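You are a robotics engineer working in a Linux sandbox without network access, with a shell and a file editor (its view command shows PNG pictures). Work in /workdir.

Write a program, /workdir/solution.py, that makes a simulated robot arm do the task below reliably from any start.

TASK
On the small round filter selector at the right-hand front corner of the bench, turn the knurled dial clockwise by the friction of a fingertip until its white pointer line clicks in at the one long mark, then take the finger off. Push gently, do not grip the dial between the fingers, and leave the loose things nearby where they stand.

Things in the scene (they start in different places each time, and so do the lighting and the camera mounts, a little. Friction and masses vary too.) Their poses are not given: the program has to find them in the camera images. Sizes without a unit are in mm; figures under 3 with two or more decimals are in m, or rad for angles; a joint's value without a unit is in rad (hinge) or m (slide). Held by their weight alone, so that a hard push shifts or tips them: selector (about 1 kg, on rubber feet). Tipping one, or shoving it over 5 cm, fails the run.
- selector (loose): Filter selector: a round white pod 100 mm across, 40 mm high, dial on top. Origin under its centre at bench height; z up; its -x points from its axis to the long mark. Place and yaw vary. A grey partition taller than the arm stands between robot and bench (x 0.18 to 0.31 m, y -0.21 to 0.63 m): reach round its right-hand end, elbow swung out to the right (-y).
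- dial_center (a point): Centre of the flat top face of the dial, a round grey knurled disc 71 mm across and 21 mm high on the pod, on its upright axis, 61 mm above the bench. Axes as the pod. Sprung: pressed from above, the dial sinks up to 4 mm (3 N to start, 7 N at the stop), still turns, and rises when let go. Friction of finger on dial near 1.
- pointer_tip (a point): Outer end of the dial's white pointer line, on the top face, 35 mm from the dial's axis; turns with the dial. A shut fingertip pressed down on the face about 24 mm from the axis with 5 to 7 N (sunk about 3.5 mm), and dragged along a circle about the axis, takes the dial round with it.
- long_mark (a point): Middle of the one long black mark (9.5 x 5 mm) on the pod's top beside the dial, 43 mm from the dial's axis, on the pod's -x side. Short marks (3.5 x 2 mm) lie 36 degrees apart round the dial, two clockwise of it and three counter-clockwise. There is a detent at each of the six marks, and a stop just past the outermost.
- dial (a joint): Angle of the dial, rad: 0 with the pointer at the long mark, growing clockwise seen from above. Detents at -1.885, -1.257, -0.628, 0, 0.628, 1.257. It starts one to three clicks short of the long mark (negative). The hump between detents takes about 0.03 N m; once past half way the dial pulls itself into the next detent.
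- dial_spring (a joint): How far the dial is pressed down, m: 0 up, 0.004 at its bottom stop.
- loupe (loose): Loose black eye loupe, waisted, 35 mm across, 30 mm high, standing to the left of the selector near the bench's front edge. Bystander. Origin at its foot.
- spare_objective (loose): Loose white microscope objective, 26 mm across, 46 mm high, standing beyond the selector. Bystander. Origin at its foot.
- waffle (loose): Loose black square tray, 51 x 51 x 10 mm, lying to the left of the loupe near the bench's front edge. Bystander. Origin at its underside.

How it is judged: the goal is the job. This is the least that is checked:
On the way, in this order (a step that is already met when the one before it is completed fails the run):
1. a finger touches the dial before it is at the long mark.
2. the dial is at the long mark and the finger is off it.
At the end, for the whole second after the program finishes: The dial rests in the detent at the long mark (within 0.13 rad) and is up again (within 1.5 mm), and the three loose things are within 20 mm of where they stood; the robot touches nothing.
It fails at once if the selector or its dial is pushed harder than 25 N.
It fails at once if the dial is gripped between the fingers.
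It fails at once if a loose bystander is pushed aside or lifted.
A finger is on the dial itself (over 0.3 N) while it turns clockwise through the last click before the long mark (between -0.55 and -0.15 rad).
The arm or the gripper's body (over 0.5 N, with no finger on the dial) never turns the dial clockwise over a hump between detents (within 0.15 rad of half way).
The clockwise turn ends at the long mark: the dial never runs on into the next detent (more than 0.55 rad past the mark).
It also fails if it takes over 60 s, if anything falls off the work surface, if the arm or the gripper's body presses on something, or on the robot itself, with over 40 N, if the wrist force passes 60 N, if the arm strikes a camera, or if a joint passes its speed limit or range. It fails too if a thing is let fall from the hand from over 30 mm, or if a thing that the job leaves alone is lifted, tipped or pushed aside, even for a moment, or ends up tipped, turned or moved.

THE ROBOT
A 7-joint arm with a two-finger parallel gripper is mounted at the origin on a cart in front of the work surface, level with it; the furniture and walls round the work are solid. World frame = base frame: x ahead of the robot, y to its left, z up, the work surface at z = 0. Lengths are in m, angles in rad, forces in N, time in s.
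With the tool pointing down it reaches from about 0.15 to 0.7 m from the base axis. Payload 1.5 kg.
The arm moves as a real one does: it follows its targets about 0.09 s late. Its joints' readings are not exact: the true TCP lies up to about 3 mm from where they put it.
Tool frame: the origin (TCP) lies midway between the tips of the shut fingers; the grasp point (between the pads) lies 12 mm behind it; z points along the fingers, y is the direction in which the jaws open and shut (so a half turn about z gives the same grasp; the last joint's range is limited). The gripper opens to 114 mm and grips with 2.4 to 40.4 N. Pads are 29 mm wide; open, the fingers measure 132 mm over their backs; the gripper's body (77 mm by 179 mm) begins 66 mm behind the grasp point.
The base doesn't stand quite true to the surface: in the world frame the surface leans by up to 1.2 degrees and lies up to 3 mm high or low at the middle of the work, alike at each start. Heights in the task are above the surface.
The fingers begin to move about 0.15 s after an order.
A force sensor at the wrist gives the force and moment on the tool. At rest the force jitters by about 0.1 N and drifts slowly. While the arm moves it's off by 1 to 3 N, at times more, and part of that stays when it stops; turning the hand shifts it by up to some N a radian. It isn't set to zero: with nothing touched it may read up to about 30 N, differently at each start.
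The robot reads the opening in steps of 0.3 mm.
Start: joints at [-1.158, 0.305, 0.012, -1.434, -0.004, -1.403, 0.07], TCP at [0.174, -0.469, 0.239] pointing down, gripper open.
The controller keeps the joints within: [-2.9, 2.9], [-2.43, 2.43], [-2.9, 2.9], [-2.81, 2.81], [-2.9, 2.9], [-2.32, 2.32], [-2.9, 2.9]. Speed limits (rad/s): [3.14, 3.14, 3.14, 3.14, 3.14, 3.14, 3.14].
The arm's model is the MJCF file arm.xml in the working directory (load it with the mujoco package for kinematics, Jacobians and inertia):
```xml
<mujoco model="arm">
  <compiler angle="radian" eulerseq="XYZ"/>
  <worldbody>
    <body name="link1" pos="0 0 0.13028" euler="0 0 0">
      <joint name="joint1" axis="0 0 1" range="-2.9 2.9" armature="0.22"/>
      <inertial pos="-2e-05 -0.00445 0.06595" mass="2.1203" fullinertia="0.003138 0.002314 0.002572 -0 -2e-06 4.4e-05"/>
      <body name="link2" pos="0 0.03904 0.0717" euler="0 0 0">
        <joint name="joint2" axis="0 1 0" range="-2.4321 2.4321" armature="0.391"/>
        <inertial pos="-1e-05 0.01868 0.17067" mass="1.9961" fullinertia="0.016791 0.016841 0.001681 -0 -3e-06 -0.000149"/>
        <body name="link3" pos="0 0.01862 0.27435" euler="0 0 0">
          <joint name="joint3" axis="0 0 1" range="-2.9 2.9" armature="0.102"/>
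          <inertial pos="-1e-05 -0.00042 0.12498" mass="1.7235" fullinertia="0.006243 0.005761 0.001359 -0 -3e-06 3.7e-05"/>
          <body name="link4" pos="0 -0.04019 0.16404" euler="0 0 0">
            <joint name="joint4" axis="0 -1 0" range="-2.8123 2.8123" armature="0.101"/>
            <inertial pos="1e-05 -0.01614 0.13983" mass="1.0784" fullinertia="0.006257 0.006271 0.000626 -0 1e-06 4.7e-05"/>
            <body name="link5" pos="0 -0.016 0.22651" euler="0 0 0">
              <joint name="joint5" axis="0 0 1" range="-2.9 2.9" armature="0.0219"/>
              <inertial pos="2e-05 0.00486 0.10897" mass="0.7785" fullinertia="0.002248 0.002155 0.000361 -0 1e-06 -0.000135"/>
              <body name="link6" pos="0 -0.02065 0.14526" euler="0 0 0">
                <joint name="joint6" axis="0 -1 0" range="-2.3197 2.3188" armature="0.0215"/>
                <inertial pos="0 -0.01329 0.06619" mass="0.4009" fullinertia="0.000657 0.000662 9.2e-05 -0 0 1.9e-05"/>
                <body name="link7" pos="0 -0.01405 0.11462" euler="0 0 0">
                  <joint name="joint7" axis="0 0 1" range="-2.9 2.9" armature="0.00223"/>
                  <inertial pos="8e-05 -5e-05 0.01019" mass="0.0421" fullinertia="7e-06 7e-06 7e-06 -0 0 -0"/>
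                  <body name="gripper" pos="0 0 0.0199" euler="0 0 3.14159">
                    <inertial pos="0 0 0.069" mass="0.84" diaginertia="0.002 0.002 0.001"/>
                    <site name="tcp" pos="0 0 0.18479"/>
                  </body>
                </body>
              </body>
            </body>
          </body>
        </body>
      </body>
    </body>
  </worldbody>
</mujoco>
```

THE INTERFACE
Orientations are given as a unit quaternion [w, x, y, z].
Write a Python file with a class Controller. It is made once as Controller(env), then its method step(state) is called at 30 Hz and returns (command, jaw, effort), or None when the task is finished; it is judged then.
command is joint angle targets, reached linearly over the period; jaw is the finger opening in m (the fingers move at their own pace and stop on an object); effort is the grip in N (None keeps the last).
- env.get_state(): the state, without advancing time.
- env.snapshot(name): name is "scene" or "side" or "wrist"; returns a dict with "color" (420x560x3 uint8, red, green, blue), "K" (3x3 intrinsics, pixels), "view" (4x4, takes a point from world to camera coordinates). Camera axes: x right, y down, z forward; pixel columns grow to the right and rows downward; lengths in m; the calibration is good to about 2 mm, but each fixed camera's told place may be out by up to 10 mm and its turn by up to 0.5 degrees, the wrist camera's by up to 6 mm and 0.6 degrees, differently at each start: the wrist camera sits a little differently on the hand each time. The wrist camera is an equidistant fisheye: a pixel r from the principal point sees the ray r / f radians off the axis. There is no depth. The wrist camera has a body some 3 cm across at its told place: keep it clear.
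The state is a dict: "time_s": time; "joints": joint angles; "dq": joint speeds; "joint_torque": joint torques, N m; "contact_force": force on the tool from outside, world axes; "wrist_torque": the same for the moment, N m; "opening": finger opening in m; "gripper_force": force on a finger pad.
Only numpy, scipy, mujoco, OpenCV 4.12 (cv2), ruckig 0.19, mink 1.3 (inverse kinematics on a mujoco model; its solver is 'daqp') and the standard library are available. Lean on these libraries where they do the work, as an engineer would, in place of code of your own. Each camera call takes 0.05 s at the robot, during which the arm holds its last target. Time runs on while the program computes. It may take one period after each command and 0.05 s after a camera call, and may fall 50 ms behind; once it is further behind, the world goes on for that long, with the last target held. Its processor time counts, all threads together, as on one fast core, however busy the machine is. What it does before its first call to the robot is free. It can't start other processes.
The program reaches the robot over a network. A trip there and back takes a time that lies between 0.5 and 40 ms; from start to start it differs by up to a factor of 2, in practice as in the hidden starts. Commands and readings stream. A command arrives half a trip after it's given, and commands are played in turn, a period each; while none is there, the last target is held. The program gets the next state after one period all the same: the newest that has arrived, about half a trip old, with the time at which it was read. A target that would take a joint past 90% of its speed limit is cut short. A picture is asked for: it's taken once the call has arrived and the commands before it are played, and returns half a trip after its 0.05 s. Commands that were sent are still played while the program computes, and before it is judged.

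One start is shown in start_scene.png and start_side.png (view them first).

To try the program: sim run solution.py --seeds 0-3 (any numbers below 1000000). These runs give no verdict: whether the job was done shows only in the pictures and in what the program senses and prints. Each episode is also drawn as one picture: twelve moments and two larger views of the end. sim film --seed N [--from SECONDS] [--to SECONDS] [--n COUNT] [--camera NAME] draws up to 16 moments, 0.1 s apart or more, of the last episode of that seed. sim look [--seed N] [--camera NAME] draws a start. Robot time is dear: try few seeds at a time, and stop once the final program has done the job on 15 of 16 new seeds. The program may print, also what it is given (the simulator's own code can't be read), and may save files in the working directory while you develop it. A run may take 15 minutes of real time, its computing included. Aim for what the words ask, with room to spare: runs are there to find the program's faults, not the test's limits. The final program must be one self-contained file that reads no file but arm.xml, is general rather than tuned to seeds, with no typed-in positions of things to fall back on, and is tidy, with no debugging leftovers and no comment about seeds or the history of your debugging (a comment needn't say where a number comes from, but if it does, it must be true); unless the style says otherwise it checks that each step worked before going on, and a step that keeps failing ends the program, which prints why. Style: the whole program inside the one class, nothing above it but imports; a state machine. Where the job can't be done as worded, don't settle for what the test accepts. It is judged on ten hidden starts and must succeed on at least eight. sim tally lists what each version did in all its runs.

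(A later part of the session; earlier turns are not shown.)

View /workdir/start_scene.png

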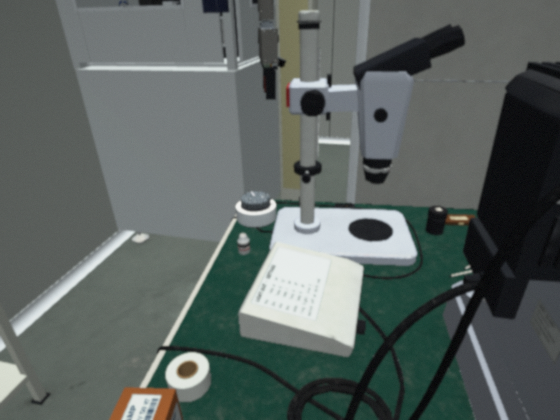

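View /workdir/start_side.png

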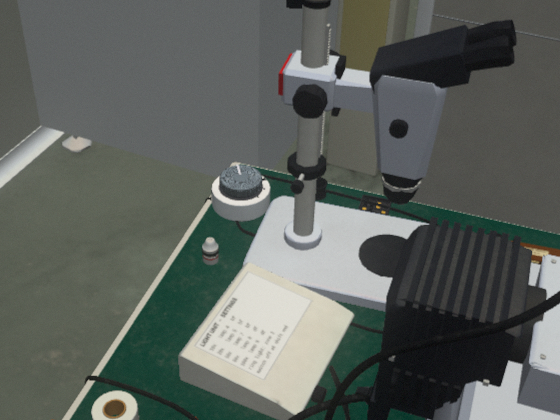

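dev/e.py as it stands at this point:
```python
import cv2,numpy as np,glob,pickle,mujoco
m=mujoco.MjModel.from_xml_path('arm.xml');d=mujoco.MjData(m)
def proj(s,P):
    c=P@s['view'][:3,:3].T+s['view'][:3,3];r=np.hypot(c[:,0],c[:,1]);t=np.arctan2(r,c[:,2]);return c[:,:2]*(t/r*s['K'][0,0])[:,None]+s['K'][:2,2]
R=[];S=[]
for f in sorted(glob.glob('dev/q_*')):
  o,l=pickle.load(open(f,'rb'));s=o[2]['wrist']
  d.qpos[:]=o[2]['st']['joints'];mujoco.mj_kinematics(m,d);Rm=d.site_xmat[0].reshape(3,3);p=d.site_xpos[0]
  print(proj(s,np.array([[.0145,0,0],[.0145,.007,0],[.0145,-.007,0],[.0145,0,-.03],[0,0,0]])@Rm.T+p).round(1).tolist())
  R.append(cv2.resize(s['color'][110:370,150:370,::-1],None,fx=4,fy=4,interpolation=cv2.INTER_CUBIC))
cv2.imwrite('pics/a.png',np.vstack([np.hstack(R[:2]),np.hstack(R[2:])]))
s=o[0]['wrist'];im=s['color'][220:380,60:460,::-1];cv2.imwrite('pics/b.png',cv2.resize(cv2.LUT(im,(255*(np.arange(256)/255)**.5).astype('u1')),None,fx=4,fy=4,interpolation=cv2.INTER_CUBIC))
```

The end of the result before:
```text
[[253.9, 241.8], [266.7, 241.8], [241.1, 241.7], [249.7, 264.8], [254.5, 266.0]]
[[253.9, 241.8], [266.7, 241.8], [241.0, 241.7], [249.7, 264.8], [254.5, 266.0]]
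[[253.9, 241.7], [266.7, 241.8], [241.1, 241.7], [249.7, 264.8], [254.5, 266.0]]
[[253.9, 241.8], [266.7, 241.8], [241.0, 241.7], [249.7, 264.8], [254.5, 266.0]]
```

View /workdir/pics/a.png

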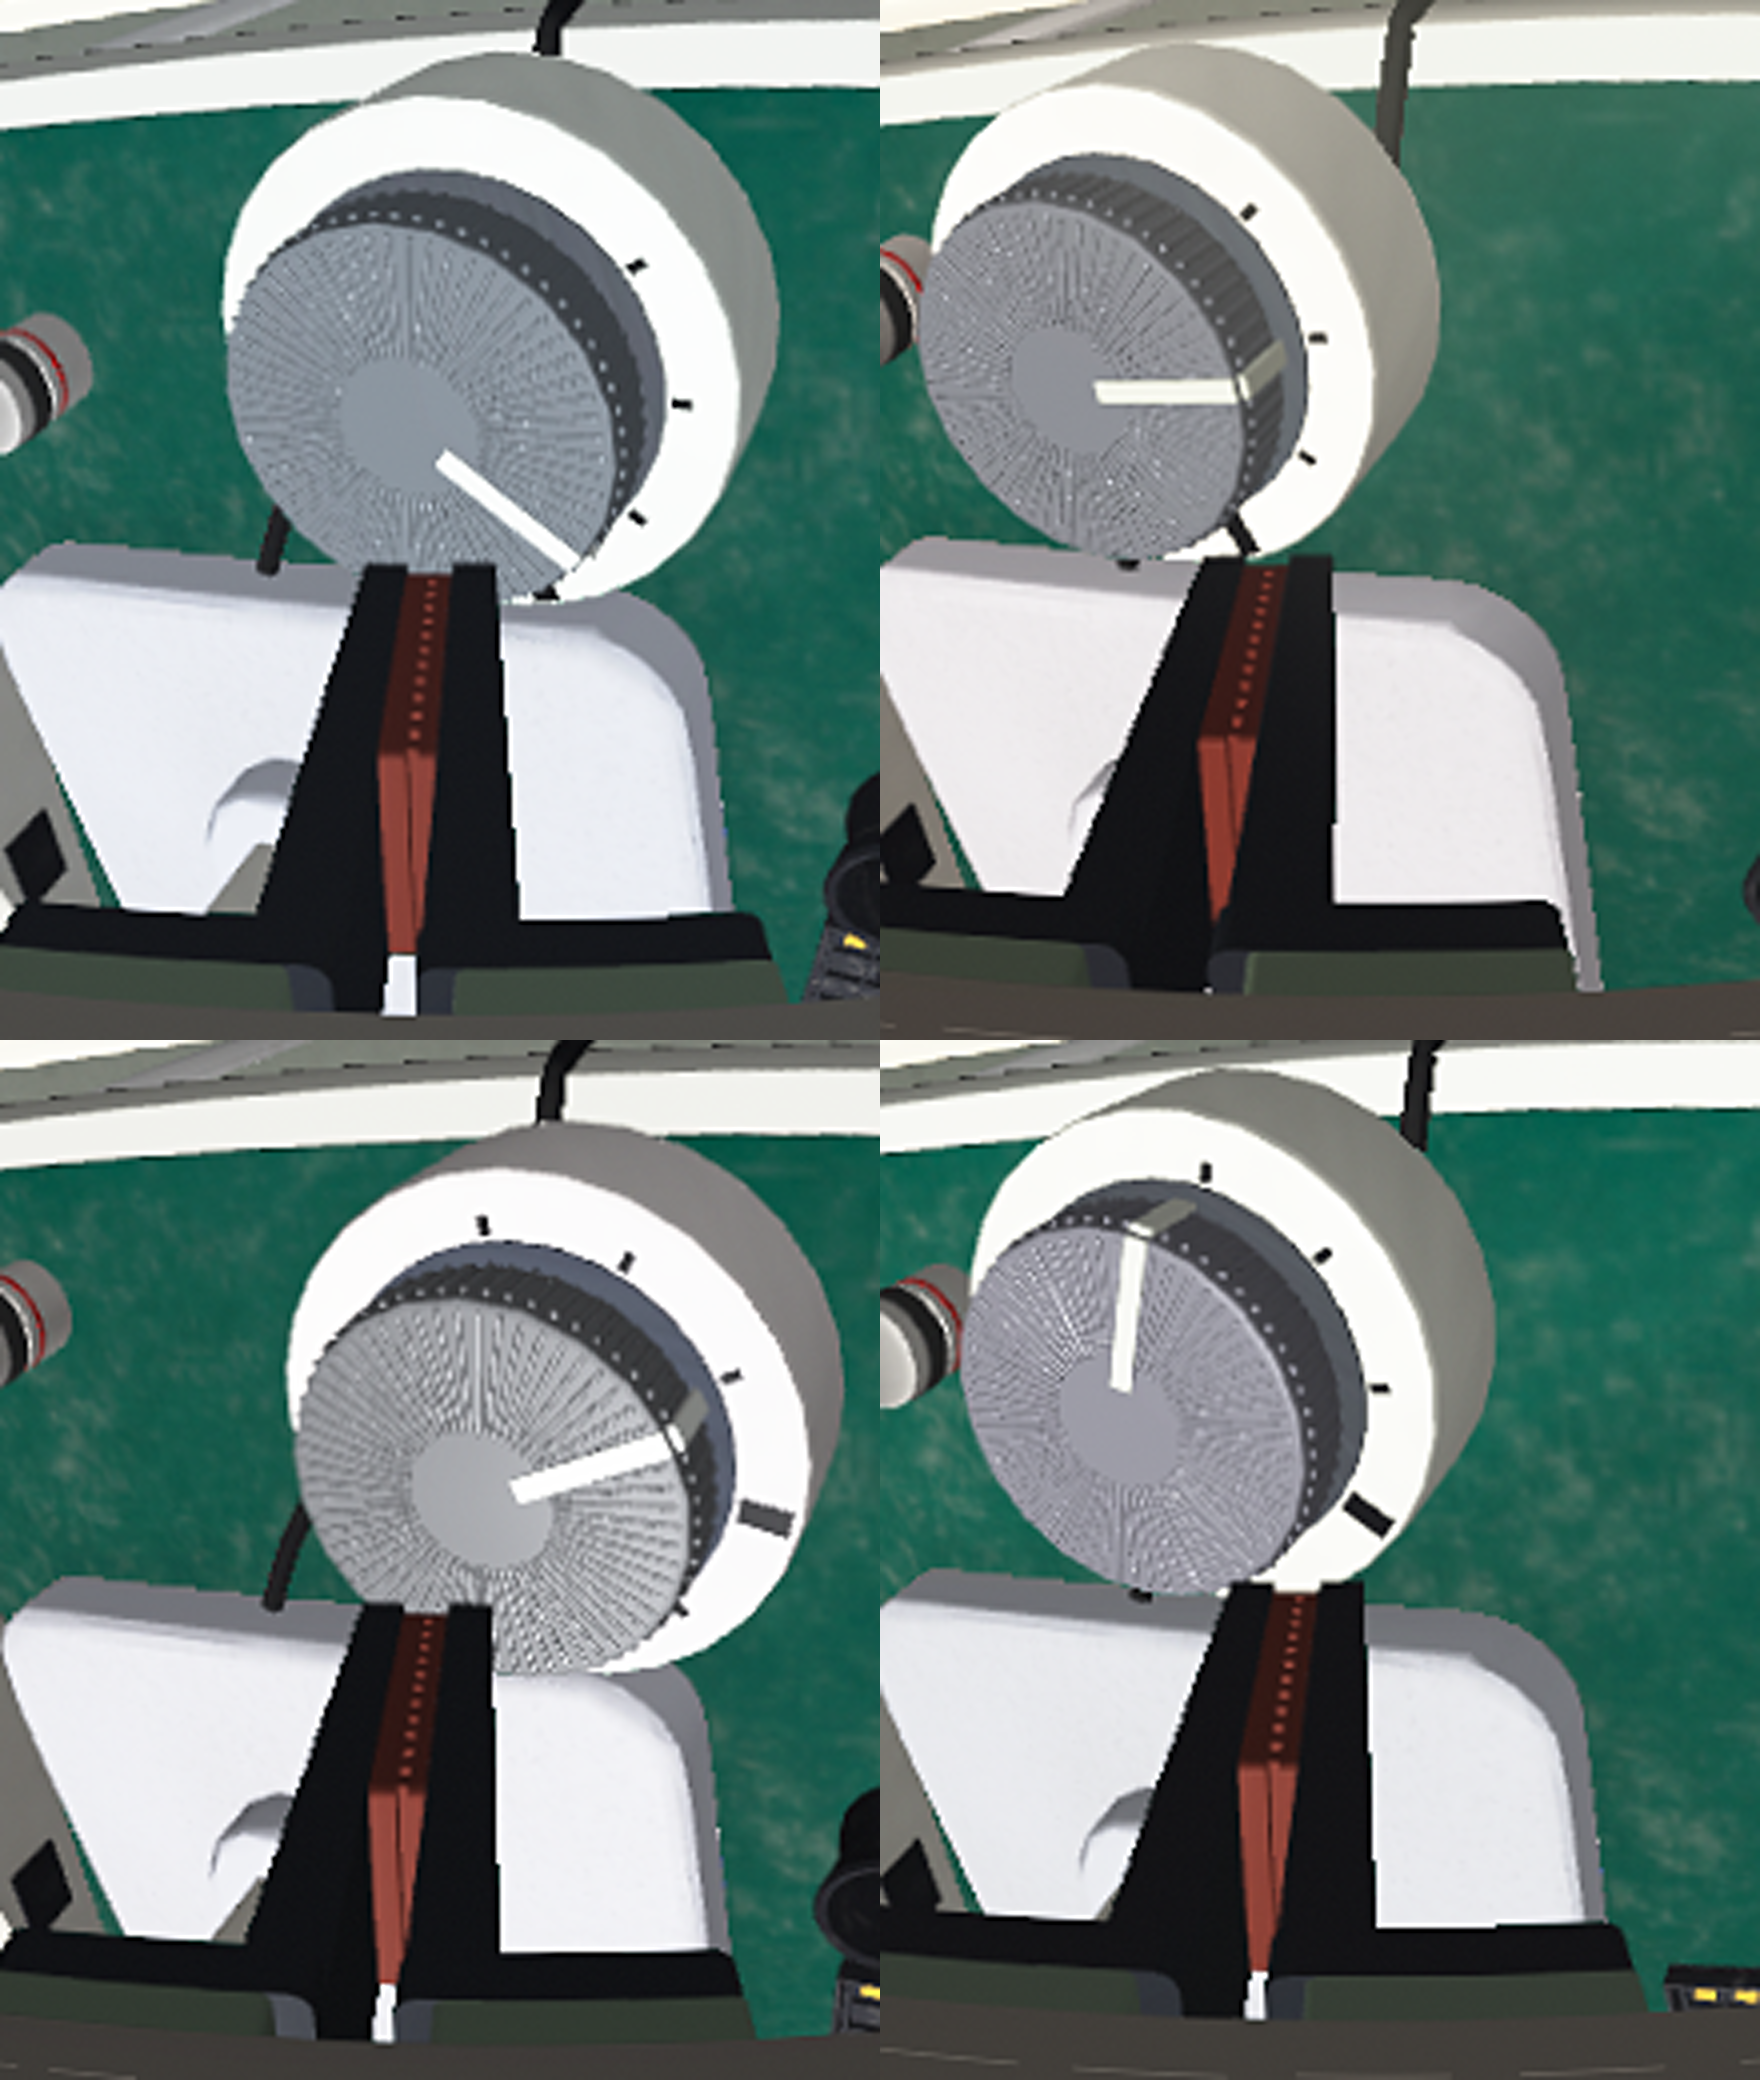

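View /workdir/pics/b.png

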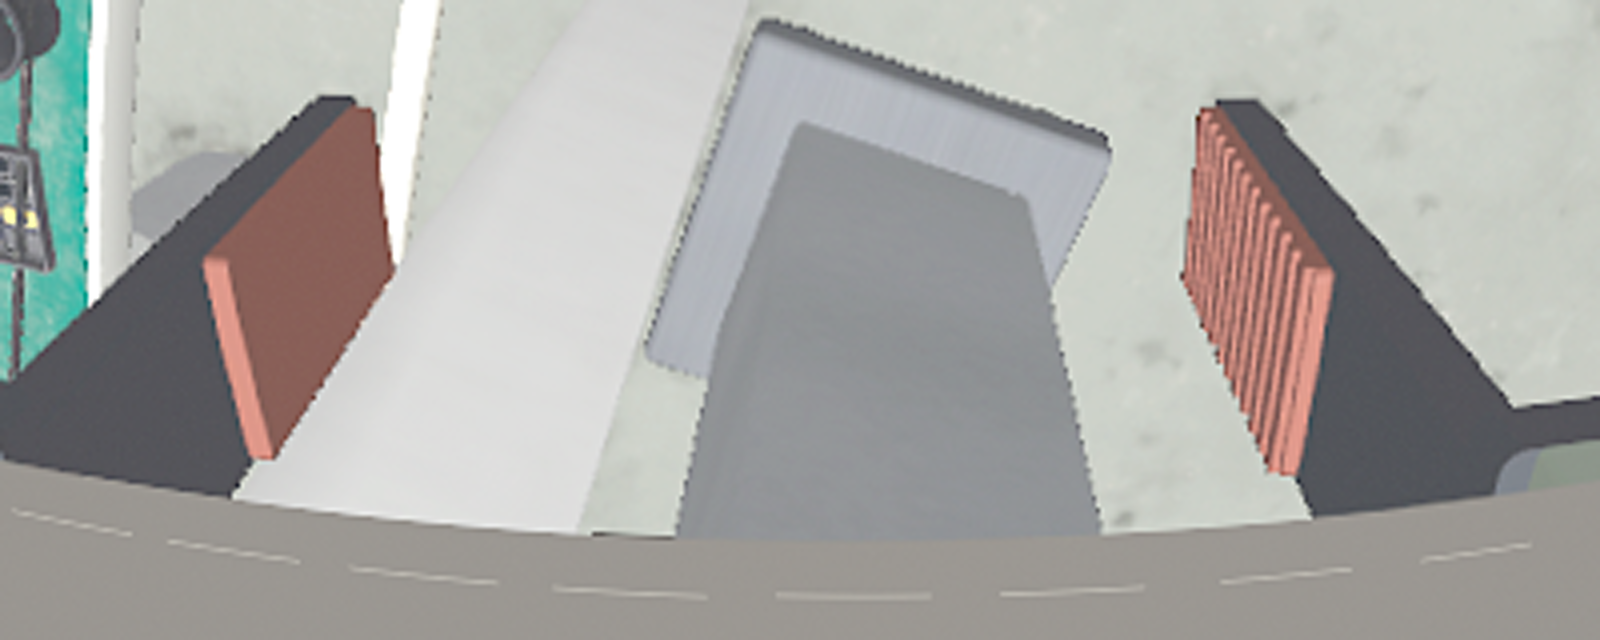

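```bash
cd /workdir; cat > solution.py <<'E'
import cv2
import mink
import mujoco
import numpy as np
import ruckig
from scipy.optimize import least_squares
from scipy.spatial.transform import Rotation


class Controller:
    """Turns the selector's dial to its long mark with one corner of the shut fingers.

    States: locate -> survey -> aim -> press -> turn -> release -> survey -> done.
    Each state is a generator that yields joint targets and returns the next state's name.
    Bearings are world angles about z, so a clockwise turn lowers them.
    """

    class StepFailed(Exception):
        """A step did not work; the message says why."""

    PERIOD = 1 / 30
    UP = np.array([0.0, 0.0, 1.0])
    GRIP = 20.0
    MAX_FAILURES = 3
    LAST_START = 42.0  # s; later than this there is no time for another go

    # The selector. Its position is always that of the middle of the pod's top.
    POD_RADIUS, POD_HEIGHT = 0.050, 0.040
    COLLAR_RADIUS = 0.038  # dark ring on the pod's top, round the dial
    DIAL_RADIUS, DIAL_HEIGHT = 0.0355, 0.021
    MARK_RADIUS = 0.043
    CLICK = np.radians(36)

    # The arm. The hand leans back and to the right, which keeps the elbow off the
    # partition and makes one corner of the fingertip, seen by the wrist camera, the lowest.
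    PARTITION_X, PARTITION_END_Y, PARTITION_CLEARANCE = (0.18, 0.31), -0.21, 0.06
    REACH = 0.8
    ELBOW_OUT = np.array([-1.6, 1.15, 1.65, -1.5, -0.95, -1.4, 1.5])
    LEAN, LEAN_BEARING = np.radians(25), np.radians(-150)
    TIP = np.array([0.010, 0.009, 0.0])  # the touching corner, tool frame
    SURVEY_OFFSET = np.array([-0.035, -0.025, 0.115])  # tip from the pod's top
    HOVER = 0.018

    # The contact.
    DRAG_RADIUS = 0.024
    SINK = 0.003
    TOUCH_FORCE, PRESS_FORCE, FORCE_LIMIT = 2.0, 6.0, 15.0

    def __init__(self, env):
        self.env = env
        model = mujoco.MjModel.from_xml_path("arm.xml")
        self.arm = mink.Configuration(model)
        self.tool_task = mink.FrameTask("tcp", "site", position_cost=1.0, orientation_cost=0.5)
        self.posture_task = mink.PostureTask(model, cost=0.002)
        self.limits = [mink.ConfigurationLimit(model)]
        lean = Rotation.from_rotvec(self.LEAN * np.cross(self.UP, self.radial(self.LEAN_BEARING)))
        self.hand = lean * Rotation.from_matrix([[0, -1, 0], [-1, 0, 0], [0, 0, -1]])

        self.states = {"locate": self.locate, "survey": self.survey, "aim": self.aim,
                       "press": self.press, "turn": self.turn, "release": self.release}
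        self.state, self.routine = "locate", None
        self.failures = 0
        self.reading = None        # newest robot state
        self.target = None         # last joint target
        self.tare = None           # force reading with nothing touched
        self.near_dial = False     # the finger is on or just over the dial
        self.pod_seen = None       # the pod, where the cameras put it
        self.axis = None           # the pod, where the joints would put it
        self.mark = self.pointer = None  # bearings
        self.tip_pixel = None

    # ------------------------------------------------------------ state machine

    def step(self, state):
        self.reading = state
        if self.target is None:
            self.target = np.array(state["joints"])
            self.tare = np.array(state["contact_force"])
        while self.state != "done":
            self.routine = self.routine or self.states[self.state]()
            try:
                self.target = next(self.routine)
                return self.target, 0.0, self.GRIP
            except StopIteration as finished:
                self.state = finished.value
            except self.StepFailed as failure:
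                self.state = self.recover(failure)
            self.routine = None
        return None

    def recover(self, failure):
        """Counts a failed step and picks the state that follows it."""
        self.failures += 1
        print(f"{self.state} failed: {failure}")
        if self.near_dial and self.state != "release":
            return "release"
        if self.state == "release":
            print("giving up: the finger cannot be taken off the dial")
            return "done"
        if self.failures >= self.MAX_FAILURES:
            print(f"giving up after {self.failures} failed steps")
            return "done"
        return "locate" if self.pod_seen is None else "survey"

    def locate(self):
        """Finds the selector roughly in the side camera."""
        yield from self.hold(0.1)
        self.pod_seen = self.find_pod(self.env.snapshot("side"))
        return "survey"

    def survey(self):
        """Reads marks and pointer from above and decides whether the dial needs turning."""
        for _ in range(3):
            expected = self.pod_seen
            yield from self.move_to(expected + self.SURVEY_OFFSET, speed=0.15)
            yield from self.hold(0.35)
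            shot = self.env.snapshot("wrist")
            self.pod_seen = self.fit_pod(shot, expected, search=0.05)
            if np.linalg.norm((self.pod_seen - expected)[:2]) < 0.015:
                break
        self.mark = self.read_mark(shot, self.pod_seen)
        self.pointer = self.read_pointer(shot, self.pod_seen + self.DIAL_HEIGHT * self.UP)
        to_go = self.wrap(self.pointer - self.mark)
        clicks = round(to_go / self.CLICK)
        print(f"dial at {-to_go:+.3f} rad")
        if abs(to_go - clicks * self.CLICK) > 0.12 or not -2 <= clicks <= 3:
            raise self.StepFailed("the pointer does not line up with a mark")
        if clicks == 0:
            print("done: the pointer rests at the long mark and the finger is off")
        elif clicks < 0:
            print("giving up: the dial has run past the long mark")
        elif self.failures >= self.MAX_FAILURES or self.reading["time_s"] > self.LAST_START:
            print(f"giving up: out of tries or time, {clicks} click(s) short")
        else:
            return "aim"
        return "done"

    def aim(self):
        """Sees fingertip and dial in one picture, which cancels the camera's mounting error."""
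        if self.reading["opening"] > 0.002:
            raise self.StepFailed("the fingers are not shut")
        face = np.append(self.pod_seen[:2], self.POD_HEIGHT + self.DIAL_HEIGHT)
        sight = self.eye(self.env.snapshot("wrist")) - self.tip(self.reading["joints"])
        yield from self.move_to(face + sight * self.HOVER / sight[2], speed=0.1)
        yield from self.hold(0.35)
        shot = self.env.snapshot("wrist")
        tip = self.tip(self.reading["joints"])
        self.pod_seen = self.fit_pod(shot, self.pod_seen, search=0.012)
        self.tip_pixel = self.find_tip(shot, tip)
        eye = self.eye(shot)
        tip_seen = eye + np.linalg.norm(tip - eye) * self.ray(shot, self.tip_pixel)
        self.axis = self.pod_seen + tip - tip_seen
        return "press"

    def press(self):
        """Feels for the dial's face and sinks it most of its travel."""
        face_height = self.POD_HEIGHT + self.DIAL_HEIGHT
        point = self.axis + self.DRAG_RADIUS * self.radial(self.finger_bearing())
        point[2] = face_height + self.HOVER
        yield from self.move_to(point, speed=0.06)
        yield from self.hold(0.3)
        yield from self.zero_force()
        self.near_dial = True
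        while self.force()[2] < self.TOUCH_FORCE:
            point[2] -= 0.008 * self.PERIOD
            if point[2] < face_height - 0.012:
                raise self.StepFailed("the finger did not meet the dial")
            self.check_force()
            yield self.solve(self.target, point)
        point[2] = self.tip(self.reading["joints"])[2] - self.SINK
        yield from self.move_to(point, speed=0.008)
        yield from self.hold(0.3)
        if abs(self.force()[2] - self.PRESS_FORCE) > 3.0:
            raise self.StepFailed(f"the press is {self.force()[2]:.1f} N")
        return "turn"

    def turn(self):
        """Drags the dial a click at a time, checking the pointer after each."""
        self.look_at_contact()
        for _ in range(6):
            to_go = self.wrap(self.pointer - self.mark)
            if to_go < 0.06:
                return "release"
            stroke = to_go / max(1, round(to_go / self.CLICK))
            before = self.pointer
            yield from self.drag(stroke)
            yield from self.hold(0.25)
            self.look_at_contact()
            turned = self.wrap(before - self.pointer)
            print(f"stroke {stroke:.3f} rad turned the dial {turned:.3f} rad at {self.force()[2]:.1f} N")
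            if stroke - turned > 0.25:
                raise self.StepFailed("the finger slipped")
        raise self.StepFailed("the pointer does not reach the long mark")

    def release(self):
        """Lifts the finger straight off and checks that the load has gone."""
        point = self.tip(self.target) + 0.02 * self.UP
        yield from self.move_to(point, speed=0.03, guarded=False)
        yield from self.hold(0.2)
        if self.force()[2] > self.PRESS_FORCE - 1.0:
            raise self.StepFailed("the finger is still loaded")
        self.near_dial = False
        return "survey"

    # ------------------------------------------------------------------ contact

    def finger_bearing(self):
        """Where to press so that the fingers hide the pointer least during the turn."""
        pointer = self.radial(self.pointer - np.linspace(0, self.wrap(self.pointer - self.mark), 7))
        away = self.radial(self.LEAN_BEARING + np.pi + np.radians(30))

        def gap(lead):
            finger = Rotation.from_rotvec(lead * self.UP).apply(pointer)
            apart = pointer - finger
            behind = np.maximum(apart @ away, 0.0)
            return np.linalg.norm(apart - behind[:, None] * away, axis=1).min()

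        return self.pointer + max(np.radians(np.arange(-180, 180, 10)), key=gap)

    def look_at_contact(self):
        """With the finger on the dial: updates the axis and the pointer's bearing."""
        shot = self.env.snapshot("wrist")
        self.pod_seen = self.fit_pod(shot, self.pod_seen, search=0.006)
        face = self.pod_seen + (self.DIAL_HEIGHT - self.SINK) * self.UP
        eye, ray = self.eye(shot), self.ray(shot, self.tip_pixel)
        arm = eye + ray * (face[2] - eye[2]) / ray[2] - face
        if not 0.015 < np.linalg.norm(arm) < 0.032:
            raise self.StepFailed(f"the finger is {1000 * np.linalg.norm(arm):.0f} mm from the axis")
        self.axis = self.tip(self.reading["joints"]) - arm
        self.pointer = self.read_pointer(shot, face)

    def drag(self, angle):
        """Moves the fingertip clockwise about the axis, trimming its height by the force."""
        arm = self.tip(self.target) - self.axis
        rise = 0.0
        for share in self.profile(angle * self.DRAG_RADIUS, speed=0.015):
            self.check_force()
            rise += 0.0008 * (self.force()[2] - self.PRESS_FORCE) * self.PERIOD
            rise = np.clip(rise, -0.0006, 0.001)
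            swung = Rotation.from_rotvec(-share * angle * self.UP).apply(arm)
            yield self.solve(self.target, self.axis + swung + rise * self.UP)

    def force(self):
        return self.reading["contact_force"] - self.tare

    def zero_force(self):
        samples = []
        for target in self.hold(0.2):
            samples.append(self.reading["contact_force"])
            yield target
        self.tare = np.mean(samples, axis=0)

    def check_force(self):
        load = np.linalg.norm(self.force())
        if load > self.FORCE_LIMIT:
            raise self.StepFailed(f"unexpected force of {load:.0f} N")

    # ------------------------------------------------------------------- motion

    def hold(self, seconds):
        for _ in range(round(seconds / self.PERIOD)):
            yield self.target

    def move_to(self, goal, speed, guarded=True):
        """Takes the fingertip along a straight line, the hand and elbow into their work posture."""
        start, first = self.tip(self.target), self.target
        hand = self.tool_pose(first)[1]
        swing = (self.hand * hand.inv()).as_rotvec()
        length = max(np.linalg.norm(goal - start), 0.3 * np.linalg.norm(swing))
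        elbow_is_out = np.linalg.norm(swing) < 0.01
        path = [first]
        for share in self.profile(length, speed):
            posture = self.ELBOW_OUT if elbow_is_out else first + share * (self.ELBOW_OUT - first)
            path.append(self.solve(path[-1], start + share * (goal - start),
                                   Rotation.from_rotvec(share * swing) * hand, posture))
        for target in path[1:]:
            if guarded:
                self.check_force()
            yield target

    def profile(self, length, speed):
        """Share of a jerk-limited move of this length that is done after each period."""
        length = max(length, 1e-5)
        move, trajectory = ruckig.InputParameter(1), ruckig.Trajectory(1)
        move.target_position = [length]
        move.max_velocity, move.max_acceleration, move.max_jerk = [speed], [3 * speed], [15 * speed]
        ruckig.Ruckig(1).calculate(move, trajectory)
        times = np.linspace(0, trajectory.duration, int(trajectory.duration / self.PERIOD) + 2)
        return [trajectory.at_time(t)[0][0] / length for t in times[1:]]

    def solve(self, joints, tip, hand=None, posture=None):
        """Joint angles near these that put the fingertip at a point, clear of the partition."""
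        hand = self.hand if hand is None else hand
        self.tool_task.set_target(mink.SE3.from_rotation_and_translation(
            mink.SO3.from_matrix(hand.as_matrix()), tip - hand.apply(self.TIP)))
        self.posture_task.set_target(self.ELBOW_OUT if posture is None else posture)
        self.arm.update(joints)
        for _ in range(2):
            self.arm.integrate_inplace(mink.solve_ik(
                self.arm, [self.tool_task, self.posture_task], 1.0, "daqp", 1e-8, limits=self.limits), 1.0)
        joints = self.arm.q.copy()
        if np.linalg.norm(self.tip(joints) - tip) > 0.002:
            raise self.StepFailed("the point is out of reach")
        origins = self.arm.data.xpos[2:]
        x, y, _ = np.linspace(origins[:-1], origins[1:], 20).reshape(-1, 3).T
        gap = np.hypot(x - np.clip(x, *self.PARTITION_X), np.maximum(self.PARTITION_END_Y - y, 0))
        if gap.min() < self.PARTITION_CLEARANCE:
            raise self.StepFailed("the arm would come too near the partition")
        return joints

    def tool_pose(self, joints):
        self.arm.update(joints)
        site = self.arm.data.site("tcp")
        return site.xpos.copy(), Rotation.from_matrix(site.xmat.reshape(3, 3))

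    def tip(self, joints):
        position, hand = self.tool_pose(joints)
        return position + hand.apply(self.TIP)

    # ------------------------------------------------------------------- vision

    def find_pod(self, shot):
        """Searches the bench beyond the partition's end for a white drum under a grey dial."""
        x, y = np.meshgrid(np.arange(self.PARTITION_X[1], self.REACH, 0.004),
                           np.arange(-self.REACH, self.PARTITION_END_Y, 0.004))
        pods = np.stack([x, y, np.full_like(x, self.POD_HEIGHT)], -1)[np.hypot(x, y) < self.REACH]
        toward = self.eye(shot) - pods.mean(axis=0)
        near = np.arctan2(toward[1], toward[0])
        grey = np.log(cv2.GaussianBlur(shot["color"].min(axis=2), (3, 3), 0) + np.float32(10))

        def patch(radius, height, spread):
            ring = radius * self.radial(near + np.linspace(-spread, spread, 11)) + height * self.UP
            return self.sample(grey, self.project(shot, pods[:, None] + ring, fisheye=False))

        top = np.sort(patch(0.044, 0.0, 1.7), axis=1)[:, 3]
        wall = np.sort(patch(self.POD_RADIUS, -0.018, 1.1), axis=1)[:, 3]
        knurl = patch(self.DIAL_RADIUS, 0.010, 1.1).mean(axis=1)
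        face = patch(0.022, self.DIAL_HEIGHT, np.pi).mean(axis=1)
        ground = np.median(patch(0.060, -self.POD_HEIGHT, 1.2), axis=1)
        score = np.min([top - knurl, 2 * (top - face), 2 * (face - knurl), wall - ground], axis=0)
        if np.nanmax(score) < 0.3:
            raise self.StepFailed("no selector in the side camera's picture")
        return pods[np.nanargmax(score)]

    def fit_pod(self, shot, guess, search):
        """Fits the inner and outer edge of the pod's white top in a wrist picture."""
        grey = self.grey(shot)
        spokes = np.tile(self.radial(np.linspace(0, 2 * np.pi, 72, endpoint=False)), (2, 1))
        edges = spokes * np.repeat([self.COLLAR_RADIUS, self.POD_RADIUS], 72)[:, None]
        whiteward = spokes * np.repeat([1.0, -1.0], 72)[:, None]
        shown = self.in_sight(shot, guess, guess + edges)
        edges, whiteward = edges[shown], whiteward[shown]

        def contrast(points, step):
            white, dark = (self.sample(grey, self.project(shot, points + side * step * whiteward))
                           for side in (1, -1))
            return np.nan_to_num(white - dark)

        steps = np.arange(-search, search + 1e-6, 0.002)
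        pods = guess + np.array([[x, y, 0.0] for x in steps for y in steps])
        pod = pods[np.clip(contrast(pods[:, None] + edges, 0.003), -60, 80).sum(axis=1).argmax()]
        for window in (0.004, 0.002, 0.0015):
            shifts = np.linspace(-window, window, 33)
            strength = contrast(pod + edges + shifts[:, None, None] * whiteward, 0.0007)
            found = strength.max(axis=0) > 15
            if found.sum() < 30:
                raise self.StepFailed("the pod is not in the wrist camera's picture")
            points = pod + edges + shifts[strength.argmax(axis=0), None] * whiteward
            pixels = self.project(shot, points)
            normals = self.project(shot, points + 0.001 * np.cross(self.UP, whiteward)) - pixels
            normals = normals[:, ::-1] * [1, -1] / np.linalg.norm(normals, axis=1, keepdims=True)
            fit = least_squares(
                lambda p: ((self.project(shot, p + edges) - pixels) * normals).sum(axis=1)[found],
                pod, loss="cauchy", f_scale=0.5, x_scale=0.001)
            pod = fit.x
        if (np.abs(fit.fun) < 0.8).sum() < 0.5 * len(edges) or abs(pod[2] - self.POD_HEIGHT) > 0.02:
            raise self.StepFailed("the pod's outline does not fit the picture")
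        return pod

    def read_mark(self, shot, pod):
        """Bearing of the long mark, from matching all six marks, as the dial may hide some."""
        bearings = np.radians(np.arange(0, 360, 0.5))
        radii = self.MARK_RADIUS + np.linspace(-0.0035, 0.0045, 9)
        points = pod + radii[:, None, None] * self.radial(bearings)
        grey = self.sample(self.grey(shot), self.project(shot, points))
        shown = self.in_sight(shot, pod, points)
        ink = np.where(shown, np.clip(1 - grey / np.median(grey[shown]), 0, 1) - 0.15, 0)
        pattern = np.zeros_like(ink)
        for slot in range(-2, 4):
            length, width = (0.0095, 0.005) if slot == 0 else (0.0035, 0.002)
            across = np.abs(self.wrap(bearings - slot * self.CLICK)) * self.MARK_RADIUS < width / 2
            along = np.abs(radii - self.MARK_RADIUS) < length / 2
            pattern[np.ix_(along, across)] = 1.0
        score = np.array([(np.roll(pattern, i, axis=1) * ink).sum() for i in range(len(bearings))])
        best = bearings[score.argmax()]
        rival = score[np.abs(self.wrap(bearings - best)) > self.CLICK / 2].max()
        if score.max() - max(rival, 0.0) < 5:
            raise self.StepFailed("the long mark cannot be told from the others")
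        return best

    def read_pointer(self, shot, face):
        """Bearing of the white line on the dial's face."""
        bearings = np.radians(np.arange(0, 360, 0.5))
        along = np.linspace(0.012, 0.031, 20)[:, None, None] * self.radial(bearings)
        across = self.radial(bearings + np.pi / 2)
        grey = self.grey(shot)

        def strip(*offsets):
            return np.mean([self.sample(grey, self.project(shot, face + along + offset * across))
                            for offset in offsets], axis=0)

        ridge = strip(-0.0015, 0.0, 0.0015) - np.maximum(strip(0.0035, 0.0045), strip(-0.0035, -0.0045))
        score = ridge.mean(axis=0)
        if not score.max() > 15:
            raise self.StepFailed("the pointer cannot be seen")
        best = bearings[score.argmax()]
        apart = self.wrap(bearings - best)
        weight = np.maximum(score - 0.5 * score.max(), 0) * (np.abs(apart) < 0.2)
        return best + np.average(apart, weights=weight)

    def find_tip(self, shot, tip):
        """Pixel of the black fingers' touching corner, their upper right, against the dial's face."""
        half = 24
        corner = np.round(self.project(shot, tip)).astype(int) - half
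        window = shot["color"][corner[1]:corner[1] + 2 * half, corner[0]:corner[0] + 2 * half].max(axis=2)
        black = (window < 0.4 * np.median(window[:half // 2])).astype(np.uint8)
        black = cv2.morphologyEx(black, cv2.MORPH_OPEN, np.ones((3, 3), np.uint8))
        labels = cv2.connectedComponents(black)[1]
        rows, columns = np.nonzero(np.isin(labels, labels[-1]) & (labels > 0))
        if len(rows):
            best = np.argmax(columns - rows)
            pixel = np.array([columns[best] + 0.5, rows[best] - 0.5])
            if np.abs(pixel - half).max() < half - 3:
                return corner + pixel
        raise self.StepFailed("the fingertip cannot be seen")

    def in_sight(self, shot, pod, points):
        """Which points on the pod's top the dial does not hide."""
        sight = self.eye(shot) - points
        at_face = (points - pod + sight * self.DIAL_HEIGHT / sight[..., 2:])[..., :2]
        track = np.linspace((points - pod)[..., :2], at_face, 5)
        return np.linalg.norm(track, axis=-1).min(axis=0) > self.DIAL_RADIUS + 0.002

    @staticmethod
    def grey(shot):
        return cv2.cvtColor(shot["color"], cv2.COLOR_RGB2GRAY).astype(np.float32)

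    @staticmethod
    def sample(image, pixels):
        """Interpolated values at a 2-D array of pixels (or a row of them); NaN outside the image."""
        grid = pixels.astype(np.float32).reshape(-1, pixels.shape[-2], 2)
        return cv2.remap(image, grid, None, cv2.INTER_LINEAR, borderValue=np.nan).reshape(pixels.shape[:-1])

    @staticmethod
    def eye(shot):
        return np.linalg.inv(shot["view"])[:3, 3]

    @staticmethod
    def project(shot, points, fisheye=True):
        local = points @ shot["view"][:3, :3].T + shot["view"][:3, 3]
        flat, depth = local[..., :2], local[..., 2:]
        off_axis = np.linalg.norm(flat, axis=-1, keepdims=True) + 1e-12
        flat = flat * np.arctan2(off_axis, depth) / off_axis if fisheye else flat / depth
        return flat * np.diag(shot["K"])[:2] + shot["K"][:2, 2]

    @staticmethod
    def ray(shot, pixel):
        """World direction seen by a pixel of the wrist camera."""
        flat = (pixel - shot["K"][:2, 2]) / np.diag(shot["K"])[:2]
        angle = np.linalg.norm(flat)
        return shot["view"][:3, :3].T @ np.append(flat * np.sinc(angle / np.pi), np.cos(angle))

    @staticmethod
    def radial(bearing):
        return np.stack([np.cos(bearing), np.sin(bearing), np.zeros_like(bearing)], axis=-1)

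    @staticmethod
    def wrap(angle):
        return (angle + np.pi) % (2 * np.pi) - np.pi
E
cat > dev/v.py <<'E'
import sys;sys.path.insert(0,'.')
from solution import *
import glob,pickle,time
np.set_printoptions(precision=4,suppress=True,linewidth=150)
c=Controller(None);T=[]
def draw(s,pod,mk,pt,tp=None):
    S=4;im=cv2.resize(s['color'][...,::-1],None,fx=S,fy=S,interpolation=cv2.INTER_CUBIC)
    a=np.linspace(0,6.283,60)
    P=np.vstack([pod+.05*c.radial(a),pod+c.COLLAR_RADIUS*c.radial(a),pod+.0355*c.radial(a)+[0,0,.021],pod+.043*c.radial(mk+np.arange(-2,4)*c.CLICK),pod+[0,0,.021]+np.linspace(0,.035,8)[:,None]*c.radial(pt)])
    for u in c.project(s,P): cv2.circle(im,tuple(((u+.5)*S-.5).round().astype(int)),2,(0,0,255),-1)
    u=(c.project(s,pod)*S).astype(int);return im[u[1]-280:u[1]+340,u[0]-320:u[0]+300]
if __name__=='__main__':
  for f in sorted(glob.glob('dev/q_*')):
    o,l=pickle.load(open(f,'rb'));t=time.time();p=c.find_pod(o[0]['side']);print('coarse',p,time.time()-t)
    for k in(1,2):
        s=o[k]['wrist'];t=time.time();p=c.fit_pod(s,p,.05 if k==1 else .012);mk=c.read_mark(s,p);pt=c.read_pointer(s,p+[0,0,.021]);print(p,np.degrees([mk,pt]),(pt-mk)/c.CLICK,time.time()-t);T.append(draw(s,p,mk,pt))
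  cv2.imwrite('pics/a.png',np.vstack([np.hstack(T[0::2]),np.hstack(T[1::2])]))
E
python3 dev/v.py
```

View /workdir/pics/a.png

```text
coarse [ 0.534 -0.42   0.04 ] 0.2066195011138916
[ 0.5392 -0.4184  0.0406] [108.5    142.4965] 0.944346487544122 0.27743101119995117
Traceback (most recent call last):
  File "/workdir/dev/v.py", line 16, in <module>
    s=o[k]['wrist'];t=time.time();p=c.fit_pod(s,p,.05 if k==1 else .012);mk=c.read_mark(s,p);pt=c.read_pointer(s,p+[0,0,.021]);print(p,np.degrees([mk,pt]),(pt-mk)/c.CLICK,time.time()-t);T.append(draw(s,p,mk,pt))
                                                                            ~~~~~~~~~~~^^^^^
  File "/workdir/solution.py", line 398, in read_mark
    raise self.StepFailed("the long mark cannot be told from the others")
solution.Controller.StepFailed: the long mark cannot be told from the others
```

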